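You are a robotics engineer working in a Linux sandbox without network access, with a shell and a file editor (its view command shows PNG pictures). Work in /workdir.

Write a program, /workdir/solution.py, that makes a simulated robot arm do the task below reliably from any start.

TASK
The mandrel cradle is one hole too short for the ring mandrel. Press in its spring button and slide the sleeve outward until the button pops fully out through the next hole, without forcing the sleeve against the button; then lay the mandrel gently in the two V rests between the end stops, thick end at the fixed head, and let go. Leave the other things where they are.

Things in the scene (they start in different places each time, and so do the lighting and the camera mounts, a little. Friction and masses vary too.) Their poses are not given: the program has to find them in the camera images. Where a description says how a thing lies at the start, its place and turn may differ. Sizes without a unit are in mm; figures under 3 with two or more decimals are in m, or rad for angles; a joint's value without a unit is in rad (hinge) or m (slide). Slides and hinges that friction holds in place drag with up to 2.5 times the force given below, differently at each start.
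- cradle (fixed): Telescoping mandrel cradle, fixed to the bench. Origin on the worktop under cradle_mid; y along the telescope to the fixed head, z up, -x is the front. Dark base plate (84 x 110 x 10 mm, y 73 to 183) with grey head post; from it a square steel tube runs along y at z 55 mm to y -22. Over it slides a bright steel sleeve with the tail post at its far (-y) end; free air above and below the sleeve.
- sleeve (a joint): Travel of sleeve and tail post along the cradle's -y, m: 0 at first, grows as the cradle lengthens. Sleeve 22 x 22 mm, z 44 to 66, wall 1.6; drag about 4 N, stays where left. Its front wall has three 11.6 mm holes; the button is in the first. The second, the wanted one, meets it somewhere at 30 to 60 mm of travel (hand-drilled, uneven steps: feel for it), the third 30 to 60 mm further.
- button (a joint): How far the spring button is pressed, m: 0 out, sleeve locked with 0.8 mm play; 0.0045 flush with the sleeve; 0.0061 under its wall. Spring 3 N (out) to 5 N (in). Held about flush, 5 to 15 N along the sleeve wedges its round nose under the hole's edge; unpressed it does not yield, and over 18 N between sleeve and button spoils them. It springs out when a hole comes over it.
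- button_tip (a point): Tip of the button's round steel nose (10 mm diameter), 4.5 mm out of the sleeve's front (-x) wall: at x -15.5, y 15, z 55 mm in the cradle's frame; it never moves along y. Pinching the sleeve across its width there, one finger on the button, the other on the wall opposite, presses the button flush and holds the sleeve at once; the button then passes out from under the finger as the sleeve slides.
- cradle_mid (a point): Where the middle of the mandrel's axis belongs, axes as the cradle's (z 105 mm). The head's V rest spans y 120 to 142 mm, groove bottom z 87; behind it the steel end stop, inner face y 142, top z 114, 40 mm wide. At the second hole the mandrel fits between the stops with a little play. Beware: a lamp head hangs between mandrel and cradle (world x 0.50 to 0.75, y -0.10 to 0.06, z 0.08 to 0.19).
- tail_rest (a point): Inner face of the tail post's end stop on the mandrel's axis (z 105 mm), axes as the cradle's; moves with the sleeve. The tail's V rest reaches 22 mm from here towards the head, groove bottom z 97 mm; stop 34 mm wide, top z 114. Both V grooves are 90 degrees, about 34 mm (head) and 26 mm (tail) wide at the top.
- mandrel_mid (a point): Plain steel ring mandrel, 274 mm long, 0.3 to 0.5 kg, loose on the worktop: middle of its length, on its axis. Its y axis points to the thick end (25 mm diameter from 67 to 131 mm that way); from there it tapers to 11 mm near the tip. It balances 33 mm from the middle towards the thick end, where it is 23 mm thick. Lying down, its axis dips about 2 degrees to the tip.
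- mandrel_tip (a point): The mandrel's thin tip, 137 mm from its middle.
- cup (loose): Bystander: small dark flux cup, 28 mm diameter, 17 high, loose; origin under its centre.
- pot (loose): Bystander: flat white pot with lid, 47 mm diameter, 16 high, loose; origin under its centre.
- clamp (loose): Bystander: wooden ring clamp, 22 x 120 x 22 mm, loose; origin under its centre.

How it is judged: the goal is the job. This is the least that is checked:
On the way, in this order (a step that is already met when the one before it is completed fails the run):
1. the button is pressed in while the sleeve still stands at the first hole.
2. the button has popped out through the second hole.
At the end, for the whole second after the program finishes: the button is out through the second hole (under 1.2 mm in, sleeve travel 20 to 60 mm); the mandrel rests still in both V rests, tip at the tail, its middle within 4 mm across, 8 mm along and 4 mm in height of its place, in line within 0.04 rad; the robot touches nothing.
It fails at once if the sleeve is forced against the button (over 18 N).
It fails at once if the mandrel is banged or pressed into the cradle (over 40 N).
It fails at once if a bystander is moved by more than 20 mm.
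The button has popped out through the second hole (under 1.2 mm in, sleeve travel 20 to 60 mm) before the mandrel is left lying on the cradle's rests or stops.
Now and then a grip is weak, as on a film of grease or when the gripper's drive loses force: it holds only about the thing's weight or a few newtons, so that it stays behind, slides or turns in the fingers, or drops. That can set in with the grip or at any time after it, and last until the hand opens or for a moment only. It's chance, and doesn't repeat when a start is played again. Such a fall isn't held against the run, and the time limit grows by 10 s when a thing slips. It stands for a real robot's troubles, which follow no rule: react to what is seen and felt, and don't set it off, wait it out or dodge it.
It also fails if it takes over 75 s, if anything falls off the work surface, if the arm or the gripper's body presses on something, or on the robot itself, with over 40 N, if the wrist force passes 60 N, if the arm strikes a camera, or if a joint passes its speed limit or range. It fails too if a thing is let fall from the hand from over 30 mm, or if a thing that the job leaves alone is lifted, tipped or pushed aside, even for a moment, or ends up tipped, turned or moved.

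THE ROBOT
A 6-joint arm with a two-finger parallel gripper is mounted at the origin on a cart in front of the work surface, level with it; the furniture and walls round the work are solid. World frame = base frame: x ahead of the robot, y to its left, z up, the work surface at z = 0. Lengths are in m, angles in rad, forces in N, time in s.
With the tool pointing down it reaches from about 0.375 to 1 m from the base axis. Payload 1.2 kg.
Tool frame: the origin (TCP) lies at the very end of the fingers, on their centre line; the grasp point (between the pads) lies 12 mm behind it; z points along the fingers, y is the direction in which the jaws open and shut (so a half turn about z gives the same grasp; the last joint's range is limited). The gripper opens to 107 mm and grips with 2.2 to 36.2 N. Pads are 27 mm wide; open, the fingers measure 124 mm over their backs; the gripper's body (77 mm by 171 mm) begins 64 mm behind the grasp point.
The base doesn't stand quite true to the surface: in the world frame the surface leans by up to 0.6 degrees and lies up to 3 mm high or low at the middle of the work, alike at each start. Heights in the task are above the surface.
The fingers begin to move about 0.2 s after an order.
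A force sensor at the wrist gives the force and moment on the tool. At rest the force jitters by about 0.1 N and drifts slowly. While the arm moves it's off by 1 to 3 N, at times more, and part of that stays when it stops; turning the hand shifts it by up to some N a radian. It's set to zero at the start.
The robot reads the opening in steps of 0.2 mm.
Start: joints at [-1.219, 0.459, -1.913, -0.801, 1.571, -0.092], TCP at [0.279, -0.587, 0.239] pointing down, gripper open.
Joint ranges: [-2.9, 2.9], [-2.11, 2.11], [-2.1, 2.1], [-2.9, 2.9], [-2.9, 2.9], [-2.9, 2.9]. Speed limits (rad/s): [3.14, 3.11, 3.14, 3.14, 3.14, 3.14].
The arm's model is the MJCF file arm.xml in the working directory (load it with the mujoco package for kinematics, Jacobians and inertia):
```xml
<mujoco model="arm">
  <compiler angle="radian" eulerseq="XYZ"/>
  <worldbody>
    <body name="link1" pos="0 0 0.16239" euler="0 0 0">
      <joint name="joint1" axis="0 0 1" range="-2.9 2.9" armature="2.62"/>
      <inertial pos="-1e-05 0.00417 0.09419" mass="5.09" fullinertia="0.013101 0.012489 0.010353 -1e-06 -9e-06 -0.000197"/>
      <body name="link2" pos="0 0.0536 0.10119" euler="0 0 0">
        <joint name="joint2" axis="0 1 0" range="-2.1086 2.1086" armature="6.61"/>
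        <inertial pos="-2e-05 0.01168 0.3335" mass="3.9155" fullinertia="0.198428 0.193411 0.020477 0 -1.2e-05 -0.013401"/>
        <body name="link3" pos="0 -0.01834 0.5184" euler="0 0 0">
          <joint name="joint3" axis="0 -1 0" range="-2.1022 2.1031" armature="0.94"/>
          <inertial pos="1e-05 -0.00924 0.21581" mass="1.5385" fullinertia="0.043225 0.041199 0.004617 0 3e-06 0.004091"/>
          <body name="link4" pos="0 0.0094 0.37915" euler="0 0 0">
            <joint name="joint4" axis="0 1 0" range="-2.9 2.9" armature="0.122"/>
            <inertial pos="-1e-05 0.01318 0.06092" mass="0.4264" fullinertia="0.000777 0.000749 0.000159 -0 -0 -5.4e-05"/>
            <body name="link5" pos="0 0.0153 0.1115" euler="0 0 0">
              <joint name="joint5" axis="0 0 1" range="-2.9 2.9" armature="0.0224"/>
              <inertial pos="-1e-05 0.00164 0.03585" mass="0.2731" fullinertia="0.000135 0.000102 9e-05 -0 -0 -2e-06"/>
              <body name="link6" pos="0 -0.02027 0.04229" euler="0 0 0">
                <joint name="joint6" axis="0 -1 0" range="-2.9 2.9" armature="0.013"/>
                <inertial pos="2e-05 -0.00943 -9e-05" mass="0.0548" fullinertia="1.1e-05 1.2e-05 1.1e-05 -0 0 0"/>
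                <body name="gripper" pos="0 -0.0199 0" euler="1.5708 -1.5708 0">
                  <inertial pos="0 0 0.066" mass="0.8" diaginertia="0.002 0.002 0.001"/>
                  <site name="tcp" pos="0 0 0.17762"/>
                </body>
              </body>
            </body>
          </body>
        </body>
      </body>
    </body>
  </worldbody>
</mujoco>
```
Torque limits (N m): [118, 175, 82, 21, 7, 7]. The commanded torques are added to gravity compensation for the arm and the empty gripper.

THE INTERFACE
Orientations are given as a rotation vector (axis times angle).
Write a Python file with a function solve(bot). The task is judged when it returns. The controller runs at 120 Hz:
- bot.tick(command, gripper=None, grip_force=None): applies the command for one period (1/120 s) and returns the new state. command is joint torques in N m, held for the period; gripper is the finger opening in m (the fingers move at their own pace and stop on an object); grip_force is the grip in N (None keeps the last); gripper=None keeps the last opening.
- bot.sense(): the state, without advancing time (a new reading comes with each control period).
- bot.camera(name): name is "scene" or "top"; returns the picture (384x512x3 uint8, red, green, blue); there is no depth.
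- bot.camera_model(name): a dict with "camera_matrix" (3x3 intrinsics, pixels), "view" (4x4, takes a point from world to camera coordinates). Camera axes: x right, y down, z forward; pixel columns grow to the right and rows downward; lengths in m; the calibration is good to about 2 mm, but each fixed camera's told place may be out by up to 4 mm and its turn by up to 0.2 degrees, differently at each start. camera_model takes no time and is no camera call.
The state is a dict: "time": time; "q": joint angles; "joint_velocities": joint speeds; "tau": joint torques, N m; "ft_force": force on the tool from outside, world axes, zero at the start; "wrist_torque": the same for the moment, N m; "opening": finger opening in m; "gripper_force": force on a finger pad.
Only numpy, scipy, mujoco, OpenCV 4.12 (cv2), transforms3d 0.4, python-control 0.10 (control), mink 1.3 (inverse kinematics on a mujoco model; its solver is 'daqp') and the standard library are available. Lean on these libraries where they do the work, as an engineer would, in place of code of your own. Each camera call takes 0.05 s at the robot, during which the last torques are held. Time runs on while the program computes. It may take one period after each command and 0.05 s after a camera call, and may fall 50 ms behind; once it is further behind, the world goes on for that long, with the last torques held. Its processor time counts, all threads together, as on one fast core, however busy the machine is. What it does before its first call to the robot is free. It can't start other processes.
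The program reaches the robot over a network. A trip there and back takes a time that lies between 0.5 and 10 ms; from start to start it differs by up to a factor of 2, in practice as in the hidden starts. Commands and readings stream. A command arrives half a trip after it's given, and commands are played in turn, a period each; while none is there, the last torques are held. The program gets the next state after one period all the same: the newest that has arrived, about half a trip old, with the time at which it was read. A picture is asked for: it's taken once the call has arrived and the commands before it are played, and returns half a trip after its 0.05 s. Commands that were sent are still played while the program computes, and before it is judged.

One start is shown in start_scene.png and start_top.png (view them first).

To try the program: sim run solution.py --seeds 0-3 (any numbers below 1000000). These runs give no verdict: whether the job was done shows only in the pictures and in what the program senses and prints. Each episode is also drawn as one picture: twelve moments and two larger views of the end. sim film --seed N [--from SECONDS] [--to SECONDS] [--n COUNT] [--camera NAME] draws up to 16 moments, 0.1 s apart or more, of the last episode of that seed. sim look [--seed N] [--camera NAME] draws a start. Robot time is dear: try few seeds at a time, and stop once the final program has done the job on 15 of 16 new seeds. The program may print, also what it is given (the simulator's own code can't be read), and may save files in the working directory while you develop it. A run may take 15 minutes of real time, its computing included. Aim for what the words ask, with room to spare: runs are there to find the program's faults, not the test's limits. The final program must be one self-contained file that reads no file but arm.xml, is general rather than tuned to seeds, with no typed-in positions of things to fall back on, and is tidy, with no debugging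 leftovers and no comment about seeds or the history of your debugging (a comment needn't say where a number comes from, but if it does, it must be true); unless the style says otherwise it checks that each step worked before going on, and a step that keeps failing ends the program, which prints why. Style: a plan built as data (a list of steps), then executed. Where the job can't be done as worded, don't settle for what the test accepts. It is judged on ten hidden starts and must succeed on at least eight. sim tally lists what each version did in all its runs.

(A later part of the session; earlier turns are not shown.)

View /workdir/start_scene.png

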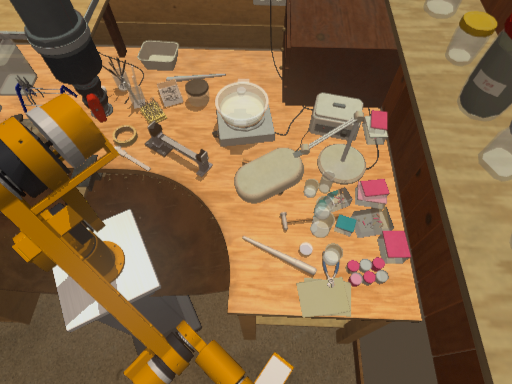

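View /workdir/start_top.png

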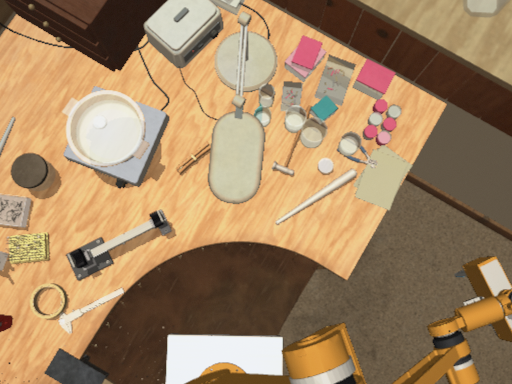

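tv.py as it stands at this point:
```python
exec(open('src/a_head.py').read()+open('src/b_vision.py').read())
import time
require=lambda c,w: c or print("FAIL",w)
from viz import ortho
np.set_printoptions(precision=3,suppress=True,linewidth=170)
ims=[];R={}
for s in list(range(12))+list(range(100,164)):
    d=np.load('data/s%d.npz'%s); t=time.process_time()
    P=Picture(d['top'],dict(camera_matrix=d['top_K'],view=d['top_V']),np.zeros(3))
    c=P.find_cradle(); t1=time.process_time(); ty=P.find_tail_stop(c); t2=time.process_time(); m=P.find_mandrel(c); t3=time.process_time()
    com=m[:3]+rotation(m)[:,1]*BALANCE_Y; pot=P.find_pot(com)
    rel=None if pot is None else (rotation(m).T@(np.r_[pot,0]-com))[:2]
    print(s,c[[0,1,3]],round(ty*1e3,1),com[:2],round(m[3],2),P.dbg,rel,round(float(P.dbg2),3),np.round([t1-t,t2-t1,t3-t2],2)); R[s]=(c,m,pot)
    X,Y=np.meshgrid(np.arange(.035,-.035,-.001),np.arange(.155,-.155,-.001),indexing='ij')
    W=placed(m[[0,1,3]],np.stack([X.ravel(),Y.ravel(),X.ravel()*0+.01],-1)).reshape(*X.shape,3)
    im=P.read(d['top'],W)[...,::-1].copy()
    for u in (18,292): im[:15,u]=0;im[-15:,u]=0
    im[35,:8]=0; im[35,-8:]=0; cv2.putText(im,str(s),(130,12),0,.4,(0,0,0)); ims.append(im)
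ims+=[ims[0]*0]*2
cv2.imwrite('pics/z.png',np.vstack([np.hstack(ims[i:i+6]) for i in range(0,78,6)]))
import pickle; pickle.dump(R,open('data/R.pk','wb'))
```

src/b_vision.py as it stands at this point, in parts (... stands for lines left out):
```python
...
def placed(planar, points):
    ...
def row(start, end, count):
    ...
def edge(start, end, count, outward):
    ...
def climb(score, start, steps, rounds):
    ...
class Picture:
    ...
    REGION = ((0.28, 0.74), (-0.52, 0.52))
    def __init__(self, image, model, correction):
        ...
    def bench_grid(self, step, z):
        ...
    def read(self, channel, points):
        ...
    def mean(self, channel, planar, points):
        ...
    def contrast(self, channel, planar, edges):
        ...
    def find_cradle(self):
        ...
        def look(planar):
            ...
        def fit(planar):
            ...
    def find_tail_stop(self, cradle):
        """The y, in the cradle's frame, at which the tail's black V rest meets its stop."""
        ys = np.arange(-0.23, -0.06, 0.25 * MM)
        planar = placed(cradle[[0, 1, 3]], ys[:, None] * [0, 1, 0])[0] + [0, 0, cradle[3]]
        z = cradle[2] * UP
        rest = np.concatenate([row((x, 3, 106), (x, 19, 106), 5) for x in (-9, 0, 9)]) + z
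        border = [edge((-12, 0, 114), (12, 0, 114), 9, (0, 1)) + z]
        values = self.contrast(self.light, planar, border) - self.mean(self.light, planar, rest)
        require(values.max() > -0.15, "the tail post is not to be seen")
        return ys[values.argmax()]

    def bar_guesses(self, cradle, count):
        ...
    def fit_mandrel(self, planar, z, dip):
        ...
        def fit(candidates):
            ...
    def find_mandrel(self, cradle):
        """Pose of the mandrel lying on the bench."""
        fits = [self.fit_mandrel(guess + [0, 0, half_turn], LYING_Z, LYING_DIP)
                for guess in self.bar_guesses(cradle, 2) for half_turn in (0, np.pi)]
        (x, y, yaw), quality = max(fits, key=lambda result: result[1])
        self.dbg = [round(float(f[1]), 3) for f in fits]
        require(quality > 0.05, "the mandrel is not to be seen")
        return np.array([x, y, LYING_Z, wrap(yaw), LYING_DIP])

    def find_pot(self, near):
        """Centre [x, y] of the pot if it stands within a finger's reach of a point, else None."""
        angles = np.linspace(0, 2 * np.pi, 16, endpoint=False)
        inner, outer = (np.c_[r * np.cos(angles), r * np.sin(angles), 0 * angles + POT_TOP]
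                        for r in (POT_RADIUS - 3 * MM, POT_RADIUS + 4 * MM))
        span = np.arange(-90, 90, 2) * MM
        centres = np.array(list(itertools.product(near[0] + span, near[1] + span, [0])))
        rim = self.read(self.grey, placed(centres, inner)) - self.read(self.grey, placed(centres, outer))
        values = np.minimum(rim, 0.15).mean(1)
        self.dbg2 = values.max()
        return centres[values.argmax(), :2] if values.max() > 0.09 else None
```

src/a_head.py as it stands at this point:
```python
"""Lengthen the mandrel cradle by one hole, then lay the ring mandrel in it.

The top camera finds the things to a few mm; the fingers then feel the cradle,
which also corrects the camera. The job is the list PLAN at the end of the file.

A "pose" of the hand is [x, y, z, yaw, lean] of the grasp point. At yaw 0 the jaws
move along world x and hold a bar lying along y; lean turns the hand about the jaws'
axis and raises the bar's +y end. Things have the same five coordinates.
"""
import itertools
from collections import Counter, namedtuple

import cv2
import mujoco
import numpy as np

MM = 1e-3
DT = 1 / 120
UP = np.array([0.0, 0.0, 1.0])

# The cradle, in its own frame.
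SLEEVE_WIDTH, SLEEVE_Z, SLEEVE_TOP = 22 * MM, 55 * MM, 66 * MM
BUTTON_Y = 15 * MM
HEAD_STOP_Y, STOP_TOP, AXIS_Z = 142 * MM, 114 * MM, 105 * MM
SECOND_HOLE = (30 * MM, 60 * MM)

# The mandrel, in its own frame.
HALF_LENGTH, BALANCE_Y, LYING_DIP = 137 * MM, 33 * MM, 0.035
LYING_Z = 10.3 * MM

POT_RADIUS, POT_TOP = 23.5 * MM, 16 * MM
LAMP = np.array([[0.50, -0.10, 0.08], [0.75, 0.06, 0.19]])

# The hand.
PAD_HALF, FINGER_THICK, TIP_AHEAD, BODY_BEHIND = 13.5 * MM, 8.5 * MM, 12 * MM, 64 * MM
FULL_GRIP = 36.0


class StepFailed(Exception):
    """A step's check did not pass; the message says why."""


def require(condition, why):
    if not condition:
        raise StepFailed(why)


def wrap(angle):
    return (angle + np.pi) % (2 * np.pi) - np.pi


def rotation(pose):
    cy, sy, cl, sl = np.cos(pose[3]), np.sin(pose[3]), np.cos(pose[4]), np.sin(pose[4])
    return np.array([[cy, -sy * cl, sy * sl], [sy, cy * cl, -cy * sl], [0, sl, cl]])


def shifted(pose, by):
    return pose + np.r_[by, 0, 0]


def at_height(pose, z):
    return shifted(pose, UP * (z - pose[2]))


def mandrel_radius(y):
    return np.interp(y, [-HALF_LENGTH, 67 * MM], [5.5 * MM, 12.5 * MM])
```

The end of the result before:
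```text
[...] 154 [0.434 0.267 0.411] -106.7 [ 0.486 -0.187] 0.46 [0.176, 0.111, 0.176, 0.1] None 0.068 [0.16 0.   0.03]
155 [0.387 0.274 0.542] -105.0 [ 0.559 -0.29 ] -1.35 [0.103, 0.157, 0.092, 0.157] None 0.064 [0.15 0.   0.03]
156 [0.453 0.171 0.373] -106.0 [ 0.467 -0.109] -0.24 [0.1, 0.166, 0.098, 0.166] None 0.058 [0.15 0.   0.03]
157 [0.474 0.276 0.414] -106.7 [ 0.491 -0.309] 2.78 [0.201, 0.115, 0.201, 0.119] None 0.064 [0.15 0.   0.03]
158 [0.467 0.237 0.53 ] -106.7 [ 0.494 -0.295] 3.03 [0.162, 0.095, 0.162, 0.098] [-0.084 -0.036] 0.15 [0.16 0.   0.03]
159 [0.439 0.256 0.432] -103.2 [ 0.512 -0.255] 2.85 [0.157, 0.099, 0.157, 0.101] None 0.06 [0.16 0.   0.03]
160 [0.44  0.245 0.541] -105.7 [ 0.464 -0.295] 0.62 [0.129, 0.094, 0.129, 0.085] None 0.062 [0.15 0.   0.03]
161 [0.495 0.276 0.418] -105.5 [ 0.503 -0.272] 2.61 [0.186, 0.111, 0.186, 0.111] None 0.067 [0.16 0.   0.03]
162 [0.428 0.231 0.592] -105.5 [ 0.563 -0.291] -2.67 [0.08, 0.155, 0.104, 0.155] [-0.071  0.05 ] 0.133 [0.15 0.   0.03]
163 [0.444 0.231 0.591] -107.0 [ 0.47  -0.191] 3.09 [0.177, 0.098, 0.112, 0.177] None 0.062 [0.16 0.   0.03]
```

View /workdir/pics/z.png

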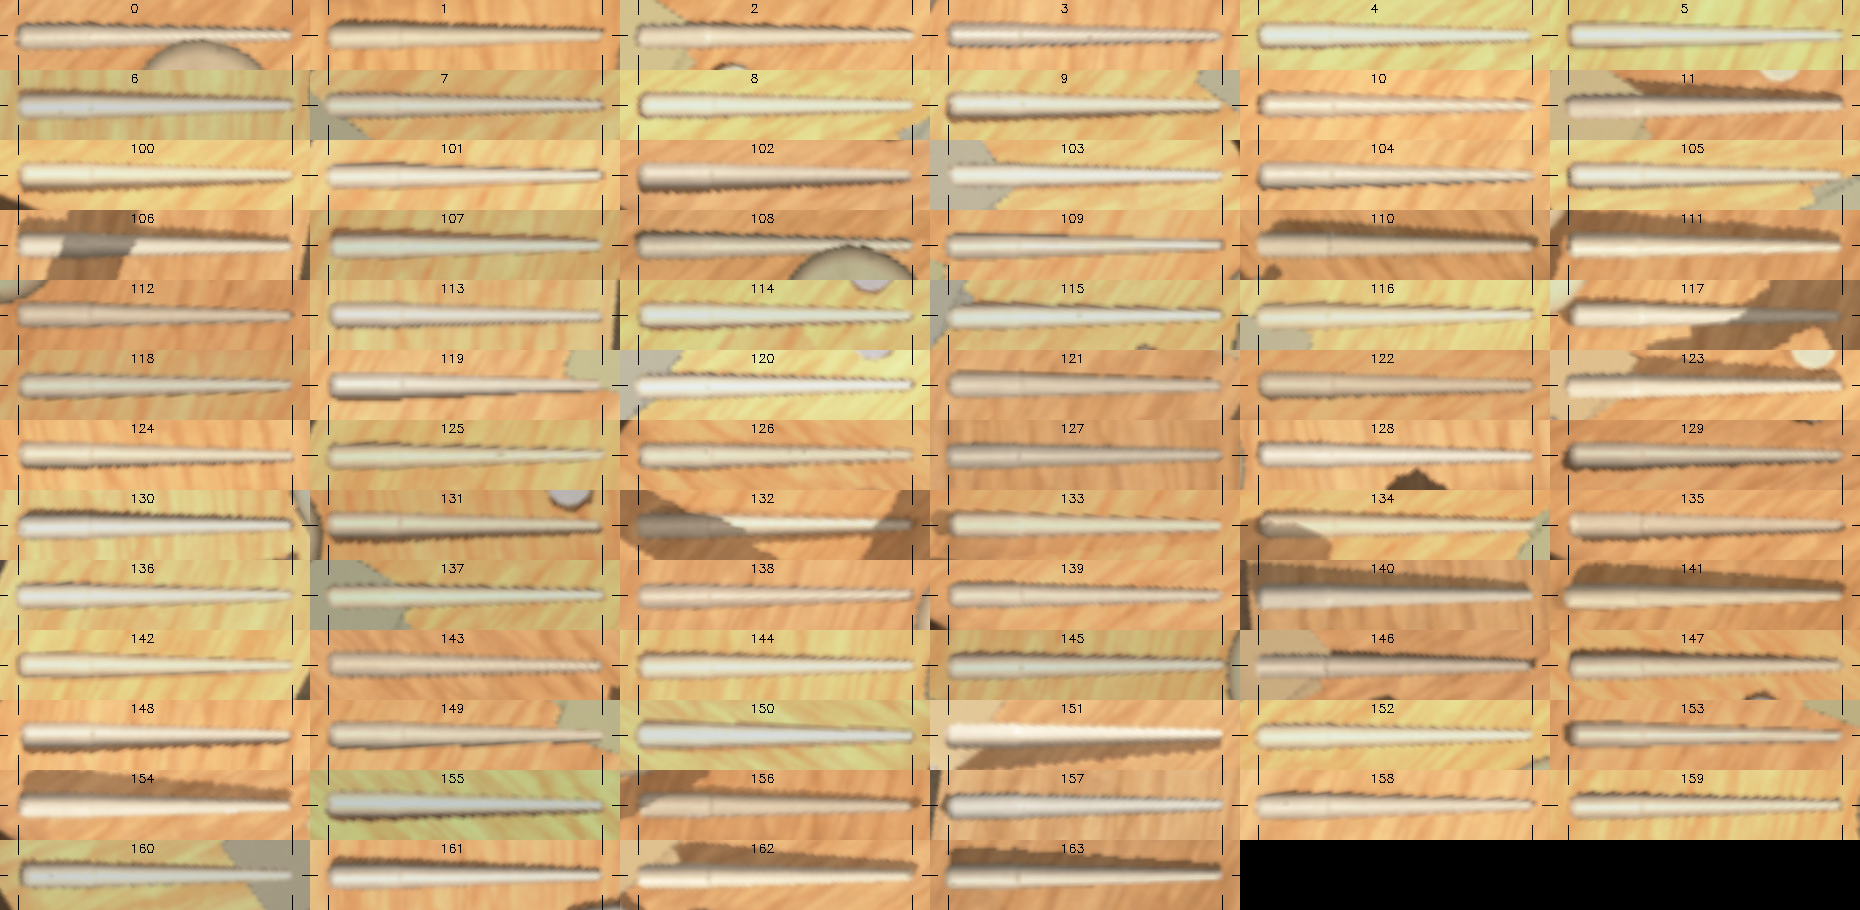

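```bash
cd /workdir; python - <<'E'
s=open('src/b_vision.py').read()
s=s.replace('''        values = self.contrast(self.light, planar, border) - self.mean(self.light, planar, rest)
        require(values.max() > -0.15, "the tail post is not to be seen")
        return ys[values.argmax()]
''','''        step = -self.contrast(self.light, planar, border)
        best = np.argmax(step - self.mean(self.light, planar, rest))
        require(step[best] > 0.06, "the tail post is not to be seen")
        return ys[best]
''').replace("(12, 0, 114), 9, (0, 1))","(12, 0, 114), 9, (0, -1))")
s=s.replace("        self.dbg = [round(float(f[1]), 3) for f in fits]\n","").replace("        self.dbg2 = values.max()\n","")
s=s.replace("quality > 0.05,","quality > 0.06,")
open('src/b_vision.py','w').write(s)
E
sed -i 's/P.dbg,//; s/round(float(P.dbg2),3),//' tv.py; python tv.py | grep FAIL
cat > src/c_arm.py <<'E'
# ---------------------------------------------------------------- moving

def ease(u):
    u = np.clip(u, 0, 1)
    return u ** 3 * (10 - 15 * u + 6 * u * u)


class Kinematics:
    """The arm's model, with rough solids for the hand, the wrist and the lamp."""

    TOOL_DOWN = np.array([[0.0, 1, 0], [1, 0, 0], [0, 0, -1]])

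    def __init__(self):
        spec = mujoco.MjSpec.from_file("arm.xml")
        box, capsule = mujoco.mjtGeom.mjGEOM_BOX, mujoco.mjtGeom.mjGEOM_CAPSULE
        hand, wrist = spec.body("gripper"), spec.body("link4")
        reach = spec.site("tcp").pos[2] - TIP_AHEAD
        body = reach - BODY_BEHIND
        hand.add_site(name="grasp", pos=[0, 0, reach])
        ghost = dict(contype=0, conaffinity=0, density=0)
        spec.worldbody.add_geom(type=box, pos=LAMP.mean(0), size=(LAMP[1] - LAMP[0]) / 2, **ghost)
        hand.add_geom(type=box, pos=[0, 0, body / 2], size=[0.0385, 0.0855, body / 2], **ghost)
        hand.add_geom(type=box, pos=[0, 0, reach - 0.03], size=[PAD_HALF, 0.04, 0.04], **ghost)
        wrist.add_geom(type=capsule, fromto=[0, 0.015, 0, 0, 0.015, 0.154], size=[0.038, 0, 0], **ghost)
        wrist.add_geom(type=capsule, fromto=[0, 0.015, 0, 0, -0.06, 0], size=[0.04, 0, 0], **ghost)
        self.model = spec.compile()
        self.data = mujoco.MjData(self.model)
        self.site = self.model.site("grasp").id

    def forward(self, q):
        """Position, orientation and Jacobian of the grasp point."""
        model, data = self.model, self.data
        data.qpos[:] = q
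        mujoco.mj_kinematics(model, data)
        mujoco.mj_comPos(model, data)
        jacobian = np.zeros((6, 6))
        mujoco.mj_jacSite(model, data, jacobian[:3], jacobian[3:], self.site)
        return data.site_xpos[self.site].copy(), data.site_xmat[self.site].reshape(3, 3).copy(), jacobian

    def inverse(self, pose, q=None):
        """Joints for a pose, near q, or else with the wrist folded back towards the base."""
        rounds = 2
        if q is None:
            bearing = np.arctan2(pose[1], pose[0]) - 0.12
            q, rounds = np.array([bearing, 0.85, -1.55, 2.3, -np.pi / 2, np.pi / 2 + bearing - pose[3]]), 7
        wanted = rotation(pose) @ self.TOOL_DOWN
        for _ in range(rounds):
            position, orientation, jacobian = self.forward(q)
            turn = cv2.Rodrigues(wanted @ orientation.T)[0].ravel()
            q = q + np.clip(np.linalg.solve(jacobian, np.r_[pose[:3] - position, turn]), -0.4, 0.4)
        return q

    def allows(self, pose, lamp_gap):
        """Whether a pose is well within the joints' ranges and clear of the lamp."""
        q = self.inverse(pose)
        reached = np.linalg.norm(self.forward(q)[0] - pose[:3]) < MM
        gaps = [mujoco.mj_geomDistance(self.model, self.data, 0, geom, 0.1, None)
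                for geom in range(1, self.model.ngeom)]
        return reached and np.all(abs(q) < self.model.jnt_range[:, 1] - 0.15) and min(gaps) > lamp_gap

    def inertial_torque(self, q, acceleration):
        self.data.qpos[:] = q
        mujoco.mj_fwdPosition(self.model, self.data)
        torque = np.zeros(6)
        mujoco.mj_mulM(self.model, self.data, torque, acceleration)
        return torque


class Arm:
    """Computed-torque servo with smooth moves, guarded moves and the fingers."""

    BANDWIDTH = np.array([28.0, 28, 30, 34, 40, 40])
    DRY_FRICTION = np.array([0.9, 1.6, 0.55, 0.19, 0.08, 0.08])
    VISCOUS_FRICTION = np.array([0.3, 0.3, 0.3, 0.15, 0.15, 0.15])
    TORQUE_LIMIT = np.array([60, 90, 45, 14, 6.5, 6.5])
    KNOCK = 25.0

    def __init__(self, bot):
        self.bot, self.kinematics = bot, Kinematics()
        self.state = bot.sense()
        self.q, self.speed, self.integral = self.state["q"].copy(), np.zeros(6), np.zeros(6)
        self.pose = None
        self.opening, self.grip = None, None
        self.wrench, self.zero = np.zeros(6), np.zeros(6)

    @property
    def force(self):
        return (self.wrench - self.zero)[:3]

    @property
    def moment(self):
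        return (self.wrench - self.zero)[3:]

    @property
    def position(self):
        return self.kinematics.forward(self.state["q"])[0]

    def servo(self, q, push=None):
        """One period towards the joints q, with an extra force at the grasp point."""
        speed = (q - self.q) / DT
        error = self.q - self.state["q"]
        speed_error = self.speed - self.state["joint_velocities"]
        self.integral = np.clip(self.integral + error * DT, -0.01, 0.01)
        w = self.BANDWIDTH
        acceleration = (np.clip((speed - self.speed) / DT, -8, 8)
                        + 1.55 * w * speed_error + w * w * (error + 4 * self.integral))
        torque = self.kinematics.inertial_torque(q, acceleration)
        torque += self.DRY_FRICTION * np.tanh(speed / 0.004) + self.VISCOUS_FRICTION * speed
        if push is not None:
            torque += self.kinematics.forward(q)[2][:3].T @ push
        self.q, self.speed = q, speed
        self.state = self.bot.tick(np.clip(torque, -self.TORQUE_LIMIT, self.TORQUE_LIMIT),
                                   gripper=self.opening, grip_force=self.grip)
        self.wrench += 0.35 * (np.r_[self.state["ft_force"], self.state["wrist_torque"]] - self.wrench)

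    def track(self, pose, push=None):
        self.pose = pose
        self.servo(self.kinematics.inverse(pose, self.q), push)

    def wait(self, seconds):
        """Stand still; gives the mean wrench over the later half of the time."""
        samples = []
        for _ in range(round(seconds / DT)):
            self.servo(self.q)
            samples.append(self.wrench.copy())
        return np.mean(samples[len(samples) // 2:], axis=0)

    def tare(self):
        self.zero = self.wait(0.2)

    def fold_to(self, pose, seconds):
        """Joint-space move, arched upwards, that ends with the wrist folded back."""
        start, goal = self.q, self.kinematics.inverse(pose)
        arch = np.array([0, -0.15, 0, 0, 0, 0])
        for s in ease(np.arange(DT, seconds + DT, DT) / seconds):
            self.servo(start + s * (goal - start) + 4 * s * (1 - s) * arch)
        self.pose = pose

    def move(self, *waypoints, pace=1.0, overlap=0.3, stop_if=None):
        """Pass through the waypoints, rounding the corners. False if stop_if cut it short."""
        start = self.pose
        legs = np.diff([start, *waypoints], axis=0)
        length, turn = np.linalg.norm(legs[:, :3], axis=1), abs(legs[:, 3:]).max(1)
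        spans = np.max([2.1 * np.sqrt(length), 3.2 * length, 0.9 * np.sqrt(turn), 1.0 * turn,
                        0 * turn + 0.25], axis=0) / pace
        begins = np.r_[0, np.cumsum(spans[:-1] - overlap * np.minimum(spans[:-1], spans[1:]))]
        clock, rate, stopped, knocked = 0.0, 1.0, False, False
        while clock < begins[-1] + spans[-1] and rate > 0:
            knocked = knocked or np.linalg.norm(self.force) > self.KNOCK
            stopped = stopped or knocked or (stop_if is not None and stop_if())
            if stopped:
                rate -= DT / np.clip(0.2 * abs(self.speed).max(), DT, 0.3)
            clock += max(rate, 0) * DT
            self.track(start + ease((clock - begins) / spans) @ legs)
        if knocked:
            self.yield_to_contact()
        require(not knocked, "the hand met something on its way")
        return not stopped

    def yield_to_contact(self):
        """Bring the reference back to where the hand really is."""
        start, back = self.pose, self.position - self.pose[:3]
        for s in ease(np.arange(1, 19) / 18):
            self.track(shifted(start, s * back))

    def touch(self, direction, distance, speed=0.018, threshold=2.5):
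        """Creep on until something pushes back; gives the grasp point there, or None."""
        self.tare()
        start, gone = self.pose, 0.0
        for tick in itertools.count(1):
            gone += speed * DT * min(tick / 15, 1)
            self.track(shifted(start, direction * gone))
            if -self.force @ direction > threshold or np.linalg.norm(self.force) > 4 * threshold:
                contact = self.position
                self.yield_to_contact()
                return contact
            if gone > distance:
                return None

    def fingers(self, opening, grip=FULL_GRIP):
        """Give the order; the fingers follow while the arm goes on."""
        self.opening, self.grip = opening, grip

    def await_fingers(self, give=None):
        """Wait until the fingers stand; meanwhile the hand gives way along an axis."""
        openings = []
        while len(openings) < 45 or (np.ptp(openings[-15:]) > 0.3 * MM and len(openings) < 300):
            drift = 0 * UP if give is None else give * np.clip(0.003 * self.force @ give, -0.02, 0.02)
            self.track(shifted(self.pose, drift * DT))
            openings.append(self.state["opening"])
        return openings[-1]


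E
cat > src/d_job.py <<'E'
# ---------------------------------------------------------------- the job

TRAVEL_Z = 0.23
LOOKOUT = np.array([0.28, -0.42, TRAVEL_Z, 0.0, 0.0])  # the arm hides none of the bench from here
LANE_X = LAMP[0, 0] - 0.045                            # the lane in front of the lamp
TURNING_Y = LAMP[0, 1] - 0.17                          # where a turning mandrel clears the lamp
SKIM = 1.5 * MM


class Grasp(namedtuple("Grasp", "point half_turn lean")):
    """The hand's place, turn (0 or pi) and lean relative to the mandrel's balance point."""

    def hand(self, balance):
        return np.r_[balance[:3] + rotation(balance) @ self.point, balance[3] + self.half_turn,
                     np.cos(self.half_turn) * (balance[4] + self.lean)]


class Job:
    """What is known of the scene, and the steps that the plan is made of."""

    def __init__(self, bot):
        self.bot, self.arm = bot, Arm(bot)
        self.correction = np.zeros(3)
        self.cradle = self.first_tail = self.tail = None
        self.balance = self.pot = self.grasp = self.jaws = None
        self.weight = self.width = None

    def look(self):
        self.arm.wait(0.1)
        return Picture(self.bot.camera("top"), self.bot.camera_model("top"), self.correction)

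    def on_cradle(self, x, y, z, lean=0.0):
        return np.r_[self.cradle[:3] + rotation(self.cradle) @ [x, y, z], self.cradle[3], lean]

    def in_cradle_frame(self, point):
        return (point - self.cradle[:3]) @ rotation(self.cradle)

    # The cradle

    def find_cradle(self):
        picture = self.look()
        self.cradle = picture.find_cradle()
        self.first_tail = self.tail = picture.find_tail_stop(self.cradle)

    def reach_cradle(self):
        self.arm.fingers(0.0)
        self.arm.fold_to(self.on_cradle(0, 0.06, TRAVEL_Z), 3.0)
        self.arm.tare()
        require(np.linalg.norm(self.arm.position - self.arm.pose[:3]) < 3 * MM, "the arm lags behind")

    def feel_cradle(self):
        """Touch the sleeve's top, the head stop and the sleeve's side to fix the cradle's place."""
        arm = self.arm
        across, along, _ = rotation(self.cradle).T
        gap = 12 * MM

        def felt(direction, what):
            contact = arm.touch(direction, 2.2 * gap)
            require(contact is not None, f"{what} is not where it was seen")
            return self.in_cradle_frame(contact)

        arm.fingers(0.0)
        arm.move(self.on_cradle(0, 0.06, SLEEVE_TOP + TIP_AHEAD + gap))
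        dz = felt(-UP, "the sleeve's top")[2] - TIP_AHEAD - SLEEVE_TOP
        over_rest = STOP_TOP - 7 * MM + TIP_AHEAD + dz
        arm.move(self.on_cradle(0, 0.065, over_rest + 5 * MM),
                 self.on_cradle(0, HEAD_STOP_Y - PAD_HALF - gap, over_rest))
        dy = felt(along, "the head stop")[1] + PAD_HALF - HEAD_STOP_Y
        arm.move(shifted(arm.pose, -0.04 * along))
        arm.fingers(SLEEVE_WIDTH + 2 * gap)
        arm.move(self.on_cradle(0, 0.055, over_rest - 0.02))
        arm.await_fingers()
        arm.move(self.on_cradle(0, 0.055, SLEEVE_Z + dz))
        dx = felt(-across, "the sleeve's side")[0] + (arm.state["opening"] - SLEEVE_WIDTH) / 2
        shift = rotation(self.cradle) @ [dx, dy, dz]
        self.correction = self.correction + shift
        self.cradle = shifted(self.cradle, shift)
        print('shift',np.round([dx,dy,dz],4)) #DEV

    def pinch_sleeve(self):
        """Pinch at the first hole: on the button at first, and always clear of the second hole."""
        arm = self.arm
        travel = self.first_tail - self.tail
        pinch = self.on_cradle(0, BUTTON_Y + 2 * MM - travel, SLEEVE_Z)
        arm.fingers(42 * MM)
        arm.move(at_height(pinch, arm.pose[2]), pinch)
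        arm.tare()
        arm.fingers(0.0)
        width = arm.await_fingers(give=rotation(self.cradle)[:, 0])
        print('pinch',width,arm.state['gripper_force'],arm.force.round(1)) #DEV
        require(abs(width - SLEEVE_WIDTH) < 1.0 * MM, "the pinch did not press the button flush")

    def pull(self, direction, distance, speed, too_hard):
        """Slide the sleeve, giving way sideways. True if too_hard(travel, force) ended it."""
        arm = self.arm
        start, ramp, brace = arm.position, 0.0, 0.0
        for _ in range(round((distance / speed + 2) / DT)):
            travel, force = (arm.position - start) @ direction, -arm.force @ direction
            if too_hard(travel, force) or travel > distance:
                break
            ramp = min(ramp + DT / 0.15, 1)
            brace += 0.3 * (0.6 * force - brace)
            sideways = np.clip(0.001 * (arm.force + force * direction), -0.005, 0.005)
            arm.track(shifted(arm.pose, (ramp * speed * direction + sideways) * DT), brace * direction)
        return too_hard(travel, force)

    def relax(self, seconds):
        """Give way until the hand puts no force on what it holds."""
        for _ in range(round(seconds / DT)):
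            self.arm.track(shifted(self.arm.pose, np.clip(0.005 * self.arm.force, -0.03, 0.03) * DT))

    def slide_sleeve(self):
        """Pull until the button catches in the second hole, then centre it in the hole."""
        arm = self.arm
        outward = -rotation(self.cradle)[:, 1]
        before = self.first_tail - self.tail
        drags = []

        def caught(travel, force):
            if before + travel < 12 * MM or travel < 2 * MM:
                return force > (21.0 if before < 12 * MM else 14.0)
            drags.append(force)
            return force > min(np.median(drags) + 6.0, 17.0)

        stopped = self.pull(outward, SECOND_HOLE[1] + 4 * MM - before, 0.012, caught)
        end = arm.position
        print('slide',stopped,self.in_cradle_frame(end).round(4),np.median(drags) if drags else None,arm.force.round(1)) #DEV
        self.relax(0.5)
        require(stopped, "the fingers slid along the sleeve")
        require(BUTTON_Y - self.in_cradle_frame(end)[1] > 20 * MM, "the sleeve stuck short of the second hole")
        drag = np.median(drags) if drags else 8.0
        self.pull(-outward, 0.6 * MM, 0.006, lambda travel, force: force > drag + 3.0)
        self.relax(0.3)
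        print('centred',self.in_cradle_frame(arm.position).round(4)) #DEV

    def leave_sleeve(self):
        """Let go of the sleeve and see how far out the tail stands."""
        arm = self.arm
        arm.fingers(42 * MM)
        arm.await_fingers()
        arm.move(at_height(arm.pose, 0.11), self.on_cradle(0, 0.05, 0.15))
        self.tail = self.look().find_tail_stop(self.cradle)
        print('tail',self.first_tail,self.tail) #DEV

    def check_length(self):
        self.leave_sleeve()
        require(HEAD_STOP_Y - self.tail > 2 * HALF_LENGTH + 3 * MM, "the cradle is still too short")
        require(self.first_tail - self.tail < SECOND_HOLE[1] + 3 * MM, "the sleeve went too far")

    # The mandrel

    def find_mandrel(self):
        picture = self.look()
        mandrel = picture.find_mandrel(self.cradle)
        self.balance = shifted(mandrel, rotation(mandrel)[:, 1] * BALANCE_Y + UP * self.cradle[2])
        self.balance[3] = self.cradle[3] + wrap(mandrel[3] - self.cradle[3])
        self.pot = picture.find_pot(self.balance)

    def pot_gap(self, hand, jaws):
        if self.pot is None:
            return np.inf
        x, y, _ = abs(np.r_[self.pot - hand[:2], 0] @ rotation(hand * [1, 1, 1, 1, 0]))
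        return np.hypot(max(x - jaws / 2 - FINGER_THICK, 0), max(y - 1.5 * PAD_HALF, 0)) - POT_RADIUS

    def approach(self, grasp):
        """Poses from travel height down the fingers' line to just above the grasp."""
        near = shifted(grasp.hand(self.balance), 14 * MM * UP)
        line = rotation(near)[:, 2]
        return [shifted(near, line * rise / line[2]) for rise in np.linspace(TRAVEL_Z - near[2], 0, 5)]

    def choose_grasp(self):
        """The grasp nearest to upright and to the balance point that clears lamp and pot."""
        allows = self.arm.kinematics.allows
        options = itertools.product(np.arange(-6, 7) * 0.1, np.arange(-3, 4) * 7 * MM,
                                    (44 * MM, 38 * MM, 34 * MM), (0.0, np.pi))
        for lean, along, jaws, half_turn in sorted(
                options, key=lambda o: abs(o[0]) / 0.15 + abs(o[1]) / (7 * MM) - o[2] / (6 * MM)):
            lowest = TIP_AHEAD * np.cos(lean) + PAD_HALF * abs(np.sin(lean))
            rise = lowest + SKIM - mandrel_radius(BALANCE_Y + along)
            grasp = Grasp(np.array([0, along, rise]), half_turn, lean - self.balance[4])
            hand = grasp.hand(self.balance)
            if self.pot_gap(hand, jaws) > 5 * MM and all(
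                    allows(pose, 10 * MM) for pose in [hand, shifted(hand, 0.035 * UP), *self.approach(grasp)]):
                self.grasp, self.jaws = grasp, jaws
                print('grasp',self.balance.round(3),grasp,jaws,self.pot) #DEV
                return
        raise StepFailed("the hand cannot get at the mandrel")

    def grip_mandrel(self):
        arm = self.arm
        high, *_, near = self.approach(self.grasp)
        arm.fingers(self.jaws)
        arm.move(at_height(arm.pose, TRAVEL_Z), high, near)
        contact = arm.touch(-UP, 26 * MM)
        require(contact is not None, "the bench is not where it should be")
        height = contact[2] + SKIM - self.grasp.hand(self.balance)[2]
        print('bench',round(height,4)) #DEV
        require(height < 7 * MM, "the fingers came down on something")
        self.balance = shifted(self.balance, height * UP)
        arm.move(self.grasp.hand(self.balance))
        arm.tare()
        arm.fingers(0.0)
        self.width = arm.await_fingers(give=rotation(arm.pose)[:, 0])
        print('grip',self.width,arm.state['gripper_force'],arm.force.round(1)) #DEV
        require(18 * MM < self.width < 27 * MM, "the fingers did not close on the mandrel")

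    def lift_mandrel(self):
        arm = self.arm
        arm.move(shifted(arm.pose, 0.03 * UP), pace=0.6)
        load = arm.wait(0.25) - arm.zero
        self.weight = -load[2]
        print('lift',load.round(3),arm.state['opening'],arm.state['gripper_force']) #DEV
        require(self.weight > 2.0 and self.holding(), "the mandrel stayed behind")

    def holding(self):
        return abs(self.arm.state["opening"] - self.width) < 2 * MM

    def entry(self, short, height, tip_up):
        """Balance-point pose with the thick end short of the head stop and above its rest."""
        end = self.on_cradle(0, HEAD_STOP_Y - short, AXIS_Z + height, -tip_up)
        return shifted(end, -rotation(end)[:, 1] * (HALF_LENGTH - BALANCE_Y))

    def carry_mandrel(self):
        """Turn it low over the open bench, then take it along the lane in front of the lamp."""
        low = self.arm.pose[2] - self.grasp.point[2]
        high = LAMP[1, 2] - 0.03 + 0.04 * abs(self.grasp.lean)
        over = at_height(self.entry(12 * MM, 0, 0), high)
        route = [np.array([LANE_X, TURNING_Y, low, self.balance[3], 0]),
                 np.array([LANE_X, TURNING_Y, low, 0, 0]),
                 np.array([LANE_X, TURNING_Y + 0.05, high, 0, 0]),
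                 np.array([LANE_X, max(over[1], LAMP[1, 1] + 0.17), high, 0, 0]),
                 over]
        self.arm.move(*map(self.grasp.hand, route), pace=0.85, stop_if=lambda: not self.holding())
        require(self.holding(), "the mandrel slipped on the way")

    def lay_mandrel(self):
        """Thick end first against the head stop, back by half the play, then down level."""
        arm, grasp = self.arm, self.grasp
        along = rotation(self.cradle)[:, 1]
        short, height, tip_up = 12 * MM, 5 * MM, 0.08

        def bumped():
            return np.linalg.norm(arm.force) > 4.0

        arm.tare()
        require(arm.move(grasp.hand(self.entry(short, height, tip_up)), pace=0.45, stop_if=bumped),
                "the mandrel met the cradle too early")
        start = arm.position
        contact = arm.touch(along, 2 * short, speed=0.012)
        require(contact is not None, "the thick end did not find the head stop")
        slid = short - (contact - start) @ along
        print('stop',round(slid,4),arm.force.round(1)) #DEV
        self.grasp = grasp = grasp._replace(point=grasp.point - [0, slid, 0])
        back = np.clip((HEAD_STOP_Y - self.tail) / 2 - HALF_LENGTH - MM, 2 * MM, 5 * MM)
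        require(arm.move(grasp.hand(self.entry(back, height, tip_up)), grasp.hand(self.entry(back, height, 0)),
                         pace=0.4, stop_if=bumped), "the tip did not go in past the tail stop")
        contact = arm.touch(-UP, 3 * height, speed=0.008, threshold=self.weight)
        require(contact is not None, "the mandrel did not reach the rests")
        off = contact[2] - grasp.hand(self.entry(back, 0, 0))[2]
        print('laid',round(off,4),arm.force.round(1),arm.moment.round(2),arm.state['opening']) #DEV
        require(abs(off) < 4 * MM, "the mandrel does not lie at the rests' height")

    def let_go(self):
        arm = self.arm
        arm.fingers(0.0, grip=2.2)
        arm.wait(0.5)
        arm.fingers(50 * MM, grip=10.0)
        require(arm.await_fingers() > 45 * MM, "the fingers did not open")
        arm.move(shifted(arm.pose, 0.04 * UP))

    def stand_back(self):
        arm = self.arm
        lookout = LOOKOUT.copy()
        lookout[3] = np.clip(arm.pose[3] - 1.3, -1.5, 2.0)
        arm.move(at_height(arm.pose, TRAVEL_Z), np.r_[LANE_X, 0, TRAVEL_Z, (arm.pose[3] + lookout[3]) / 2, 0], lookout, overlap=0.5)
        self.look()


# After a failure the step's `undo` is done and the plan goes on from the step `resume`.
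Step = namedtuple("Step", "name action undo resume", defaults=(None, None))

PLAN = [
    Step("find the cradle", Job.find_cradle),
    Step("reach the cradle", Job.reach_cradle),
    Step("feel the cradle", Job.feel_cradle),
    Step("pinch the sleeve", Job.pinch_sleeve, Job.leave_sleeve),
    Step("slide the sleeve", Job.slide_sleeve, Job.leave_sleeve, "pinch the sleeve"),
    Step("check the length", Job.check_length, None, "pinch the sleeve"),
    Step("find the mandrel", Job.find_mandrel),
    Step("choose a grasp", Job.choose_grasp),
    Step("grip the mandrel", Job.grip_mandrel),
    Step("lift the mandrel", Job.lift_mandrel),
    Step("carry the mandrel", Job.carry_mandrel),
    Step("lay the mandrel", Job.lay_mandrel),
    Step("let go", Job.let_go),
    Step("stand back", Job.stand_back),
]
TRIES = 1


def solve(bot):
    job = Job(bot)
    names = [step.name for step in PLAN]
    failures, index = Counter(), 0
    while index < len(PLAN):
        step = PLAN[index]
        print('%.1f'%job.arm.state['time'],step.name) #DEV
        try:
            step.action(job)
            index += 1
        except StepFailed as why:
            failures[step.name] += 1
            print(f"{step.name}: {why}")
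            if failures[step.name] == TRIES:
                print(f"giving up: '{step.name}' failed {TRIES} times")
                return
            if step.undo:
                step.undo(job)
            index = names.index(step.resume or step.name)
    print("done: the mandrel lies in the lengthened cradle")
E
cat > src/z_dev.py <<'E'


import time as _time, pickle as _pickle
_solve = solve
class _Rec:
    def __init__(s, bot): s.b=bot; s.log=[]; s.pics=[]; s.camera_model=bot.camera_model; s.sense=bot.sense
    def camera(s,n):
        im=s.b.camera(n); s.pics.append((s.b.sense()['time'],im,s.b.camera_model(n))); return im
    def tick(s,c,**k):
        t=s.b.tick(c,**k)
        s.log.append(np.r_[t['time'],t['q'],t['ft_force'],t['wrist_torque'],t['opening'],t['gripper_force'],c,_J[0].arm.q]); return t
_J=[]
_init=Job.__init__
def _i(s,b): _J.append(s); _init(s,b)
Job.__init__=_i
def solve(bot):
    r=_Rec(bot)
    try: _solve(r)
    finally:
        name='data/r%d.pk'%(_time.time()*1000%1e8); print('LOG',name)
        _pickle.dump(dict(log=np.array(r.log),pics=r.pics,cradle=_J[0].cradle,corr=_J[0].correction,tail=_J[0].tail),open(name,'wb'))
E
cat > build.sh <<'E'
cat src/[a-d]_*.py | grep -v '#DEV' > solution.py
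cat src/[a-d]_*.py src/z_dev.py > dev.py
E
sh build.sh
cat > tg.py <<'E'
exec(open('solution.py').read())
import pickle,time
R=pickle.load(open('data/R.pk','rb'))
class B:
    def sense(s): return {'q':np.zeros(6)}
J=Job(B())
for s,(c,m,pot) in R.items():
    J.cradle=c;J.pot=pot; J.balance=shifted(m,rotation(m)[:,1]*BALANCE_Y); J.balance[3]=c[3]+wrap(m[3]-c[3]); t=time.process_time()
    try: J.choose_grasp()
    except StepFailed as e: print(s,e); continue
    t=time.process_time()-t
    g=J.grasp
    # walk the carry route
    K=J.arm.kinematics; rec=[]
    J.arm.pose=shifted(g.hand(J.balance),.03*UP); J.arm.q=K.inverse(J.arm.pose); J.holding=lambda:True
    def servo(q,push=None):
        v=abs(q-J.arm.q).max()/DT; J.arm.q=q; K.forward(q)
        rec.append([v,(K.model.jnt_range[:,1]-abs(q)).min(),min(mujoco.mj_geomDistance(K.model,K.data,0,i,.1,None) for i in range(1,5))])
    J.arm.servo=servo; J.carry_mandrel(); J.arm.move(g.hand(J.entry(.005,0,0))); rec=np.array(rec)
    print(s,J.balance[[0,1,3]].round(2),'lean %.1f along %.0f ht %.1f jaws %.0f t %.2f'%(g.lean+.035,g.point[1]*1e3,g.half_turn,J.jaws*1e3,t),'T %.1f v %.1f range %.2f lamp %.3f'%(len(rec)*DT,rec[:,0].max(),rec[:,1].min(),rec[:,2].min()))
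E
python tg.py
```

```text
0 the hand cannot get at the mandrel
1 [ 0.43 -0.22  2.61] lean 0.0 along 0 ht 0.0 jaws 44 t 0.00 T 6.7 v 1.6 range 0.37 lamp 0.000
2 the hand cannot get at the mandrel
3 [ 0.47 -0.17 -0.31] lean 0.0 along 0 ht 0.0 jaws 44 t 0.00 T 4.6 v 1.2 range 0.42 lamp 0.000
4 the hand cannot get at the mandrel
5 [ 0.47 -0.12 -0.04] lean 0.4 along -7 ht 0.0 jaws 44 t 0.05 T 4.8 v 1.3 range 0.24 lamp 0.000
6 [ 0.48 -0.26  2.67] lean 0.0 along 0 ht 0.0 jaws 44 t 0.00 T 6.7 v 1.6 range 0.42 lamp 0.000
7 [ 0.49 -0.32  3.44] lean 0.0 along 0 ht 0.0 jaws 44 t 0.00 T 7.8 v 1.6 range 0.35 lamp 0.000
8 [ 0.52 -0.21  0.54] lean -0.1 along 0 ht 3.1 jaws 44 t 0.00 T 4.8 v 1.4 range 0.17 lamp 0.000
9 [ 0.49 -0.23  0.26] lean 0.0 along 0 ht 0.0 jaws 44 t 0.00 T 4.4 v 1.4 range 0.38 lamp 0.000
10 [ 0.5  -0.17  0.15] lean 0.0 along 0 ht 0.0 jaws 44 t 0.00 T 4.3 v 1.1 range 0.44 lamp 0.000
11 [ 0.54 -0.34  3.38] lean 0.1 along 0 ht 0.0 jaws 44 t 0.00 T 7.9 v 1.6 range 0.36 lamp 0.000
100 the hand cannot get at the mandrel
101 [ 0.48 -0.29  3.13] lean 0.0 along 0 ht 0.0 jaws 44 t 0.00 T 7.3 v 1.6 range 0.42 lamp 0.000
102 the hand cannot get at the mandrel
103 [ 0.51 -0.33 -2.54] lean 0.1 along 0 ht 3.1 jaws 44 t 0.00 T 6.8 v 1.6 range 0.34 lamp 0.000
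104 [ 0.5  -0.14  0.13] lean 0.2 along -14 ht 3.1 jaws 44 t 0.04 T 4.7 v 1.1 range 0.37 lamp 0.000
105 [ 0.5  -0.24  0.71] lean 0.0 along 0 ht 0.0 jaws 44 t 0.00 T 4.5 v 1.5 range 0.44 lamp 0.000
106 [ 0.51 -0.23 -0.32] lean 0.0 along 0 ht 0.0 jaws 44 t 0.00 T 4.3 v 1.2 range 0.44 lamp 0.000
107 [ 0.48 -0.22  3.05] lean 0.0 along 0 ht 0.0 jaws 44 t 0.00 T 7.2 v 1.6 range 0.43 lamp 0.000
108 the hand cannot get at the mandrel
109 [ 0.52 -0.26  3.17] lean 0.0 along 0 ht 0.0 jaws 44 t 0.00 T 7.4 v 1.6 range 0.40 lamp 0.000
110 [ 0.53 -0.25 -1.2 ] lean 0.0 along 0 ht 0.0 jaws 44 t 0.00 T 5.0 v 1.6 range 0.44 lamp 0.000
111 [ 0.5  -0.17 -0.13] lean 0.0 along 0 ht 0.0 jaws 44 t 0.00 T 4.6 v 1.2 range 0.39 lamp 0.000
112 [ 0.49 -0.13 -0.14] lean 0.1 along -7 ht 0.0 jaws 44 t 0.01 T 4.6 v 1.1 range 0.44 lamp 0.000
113 [ 0.49 -0.23 -0.45] lean 0.0 along 0 ht 0.0 jaws 44 t 0.00 T 4.5 v 1.2 range 0.42 lamp 0.000
114 [ 0.49 -0.13  0.22] lean 0.2 along -21 ht 0.0 jaws 44 t 0.07 T 4.6 v 1.3 range 0.36 lamp 0.000
115 [ 0.59 -0.27  3.27] lean 0.1 along 0 ht 0.0 jaws 44 t 0.00 T 7.8 v 1.6 range 0.42 lamp 0.000
116 [ 0.53 -0.31  3.07] lean 0.1 along 0 ht 0.0 jaws 44 t 0.00 T 7.3 v 1.6 range 0.44 lamp 0.000
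117 [ 0.5  -0.15 -0.09] lean 0.1 along 0 ht 0.0 jaws 44 t 0.00 T 4.3 v 1.2 range 0.42 lamp 0.000
118 [ 0.45 -0.2   3.03] lean 0.0 along 0 ht 0.0 jaws 44 t 0.00 T 7.2 v 1.6 range 0.43 lamp 0.000
119 [ 0.54 -0.23 -0.02] lean 0.0 along 0 ht 0.0 jaws 44 t 0.00 T 4.4 v 1.1 range 0.41 lamp 0.000
120 [ 0.56 -0.3   3.46] lean 0.1 along 0 ht 0.0 jaws 44 t 0.00 T 7.8 v 1.6 range 0.38 lamp 0.000
121 [ 0.49 -0.25  0.03] lean 0.0 along 0 ht 0.0 jaws 44 t 0.00 T 4.1 v 1.2 range 0.44 lamp 0.000
122 [ 0.5  -0.17  0.46] lean 0.1 along -14 ht 3.1 jaws 44 t 0.02 T 4.5 v 1.2 range 0.21 lamp 0.000
123 [ 0.56 -0.32  3.53] lean 0.1 along 0 ht 0.0 jaws 44 t 0.00 T 7.8 v 1.6 range 0.30 lamp 0.000
124 [ 0.49 -0.21 -0.72] lean 0.0 along 0 ht 0.0 jaws 44 t 0.00 T 4.6 v 1.5 range 0.44 lamp 0.000
125 [ 0.46 -0.29  3.05] lean 0.0 along 0 ht 0.0 jaws 44 t 0.00 T 7.0 v 1.6 range 0.42 lamp 0.000
126 [ 0.47 -0.28  1.71] lean 0.0 along 0 ht 0.0 jaws 44 t 0.00 T 5.6 v 1.6 range 0.43 lamp 0.000
127 [ 0.45 -0.24  2.56] lean 0.0 along 0 ht 0.0 jaws 44 t 0.00 T 6.7 v 1.6 range 0.42 lamp 0.000
128 [ 0.48 -0.18 -0.66] lean 0.0 along -7 ht 3.1 jaws 44 t 0.01 T 4.7 v 1.4 range 0.41 lamp 0.000
129 the hand cannot get at the mandrel
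130 [ 0.51 -0.25  2.58] lean 0.0 along 0 ht 0.0 jaws 44 t 0.00 T 6.6 v 1.6 range 0.44 lamp 0.000
131 [ 0.5  -0.17 -0.66] lean 0.0 along 0 ht 0.0 jaws 44 t 0.00 T 4.8 v 1.4 range 0.37 lamp 0.000
132 [ 0.51 -0.18  3.34] lean 0.0 along 0 ht 0.0 jaws 44 t 0.00 T 7.9 v 1.6 range 0.40 lamp 0.000
133 [ 0.46 -0.14  0.13] lean 0.3 along 0 ht 0.0 jaws 44 t 0.01 T 4.7 v 1.4 range 0.32 lamp 0.000
134 [ 0.51 -0.2   0.41] lean 0.0 along 0 ht 0.0 jaws 44 t 0.00 T 4.7 v 1.3 range 0.39 lamp 0.000
135 the hand cannot get at the mandrel
136 [ 0.46 -0.28  3.04] lean 0.0 along 0 ht 0.0 jaws 44 t 0.00 T 6.8 v 1.6 range 0.42 lamp 0.000
137 [ 0.54 -0.34  3.34] lean 0.1 along 0 ht 0.0 jaws 44 t 0.00 T 7.6 v 1.6 range 0.44 lamp 0.000
138 [ 0.52 -0.26  2.98] lean 0.0 along 0 ht 0.0 jaws 44 t 0.00 T 7.3 v 1.6 range 0.41 lamp 0.000
139 [ 0.48 -0.16  0.43] lean 0.1 along -14 ht 3.1 jaws 44 t 0.02 T 4.4 v 1.1 range 0.23 lamp 0.000
140 [ 0.42 -0.27  2.53] lean 0.0 along 0 ht 0.0 jaws 44 t 0.00 T 6.6 v 1.6 range 0.38 lamp 0.000
141 [ 0.49 -0.19  3.2 ] lean -0.1 along 0 ht 0.0 jaws 44 t 0.00 T 7.4 v 1.7 range 0.38 lamp 0.000
142 [ 0.47 -0.24 -0.03] lean 0.0 along 0 ht 3.1 jaws 44 t 0.00 T 4.2 v 1.4 range 0.41 lamp 0.000
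143 [ 0.56 -0.28 -1.31] lean 0.1 along 0 ht 3.1 jaws 44 t 0.00 T 5.4 v 1.6 range 0.44 lamp 0.000
144 [ 0.49 -0.25  2.82] lean 0.0 along 0 ht 0.0 jaws 44 t 0.00 T 6.8 v 1.6 range 0.37 lamp 0.000
145 [ 0.53 -0.26  2.92] lean 0.0 along 0 ht 0.0 jaws 44 t 0.00 T 7.3 v 1.6 range 0.38 lamp 0.000
146 [ 0.54 -0.33 -2.63] lean 0.1 along 0 ht 3.1 jaws 38 t 0.01 T 6.9 v 1.6 range 0.44 lamp 0.000
147 [ 0.49 -0.28  1.75] lean 0.0 along 0 ht 0.0 jaws 44 t 0.00 T 5.6 v 1.6 range 0.44 lamp 0.000
148 [ 0.48 -0.16 -0.31] lean -0.1 along 0 ht 3.1 jaws 44 t 0.00 T 4.5 v 1.2 range 0.40 lamp 0.000
149 [ 0.55 -0.24 -0.04] lean 0.0 along 0 ht 0.0 jaws 44 t 0.00 T 4.6 v 1.2 range 0.38 lamp 0.000
150 [ 0.56 -0.26 -1.54] lean 0.1 along 0 ht 0.0 jaws 44 t 0.00 T 5.7 v 1.6 range 0.34 lamp 0.000
151 [ 0.58 -0.3   3.4 ] lean 0.1 along 0 ht 0.0 jaws 44 t 0.00 T 8.0 v 1.6 range 0.43 lamp 0.000
152 [ 0.56 -0.24  3.42] lean 0.0 along 0 ht 0.0 jaws 44 t 0.00 T 7.8 v 1.6 range 0.39 lamp 0.000
153 [ 0.52 -0.22 -0.  ] lean 0.0 along 0 ht 0.0 jaws 44 t 0.00 T 4.3 v 1.3 range 0.44 lamp 0.000
154 [ 0.49 -0.19  0.46] lean 0.0 along 0 ht 3.1 jaws 44 t 0.00 T 4.6 v 1.2 range 0.24 lamp 0.000
155 [ 0.56 -0.29 -1.35] lean 0.1 along 0 ht 0.0 jaws 44 t 0.00 T 5.5 v 1.6 range 0.44 lamp 0.000
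156 [ 0.47 -0.11 -0.24] lean 0.4 along -7 ht 0.0 jaws 44 t 0.04 T 4.6 v 1.4 range 0.24 lamp 0.000
157 [ 0.49 -0.31  2.78] lean 0.0 along 0 ht 0.0 jaws 44 t 0.00 T 7.0 v 1.6 range 0.39 lamp 0.000
158 [ 0.49 -0.29  3.03] lean 0.0 along 0 ht 0.0 jaws 44 t 0.00 T 7.1 v 1.6 range 0.44 lamp 0.000
159 [ 0.51 -0.25  2.85] lean 0.0 along 0 ht 0.0 jaws 44 t 0.00 T 7.0 v 1.6 range 0.42 lamp 0.000
160 [ 0.46 -0.29  0.62] lean 0.0 along 0 ht 0.0 jaws 44 t 0.00 T 4.4 v 1.4 range 0.43 lamp 0.000
161 [ 0.5  -0.27  2.61] lean 0.0 along 0 ht 0.0 jaws 44 t 0.00 T 6.8 v 1.6 range 0.36 lamp 0.000
162 [ 0.56 -0.29  3.62] lean 0.1 along 0 ht 0.0 jaws 44 t 0.00 T 8.1 v 1.6 range 0.22 lamp 0.000
163 [ 0.47 -0.19  3.09] lean 0.0 along 0 ht 0.0 jaws 44 t 0.00 T 7.3 v 1.6 range 0.44 lamp 0.000
```

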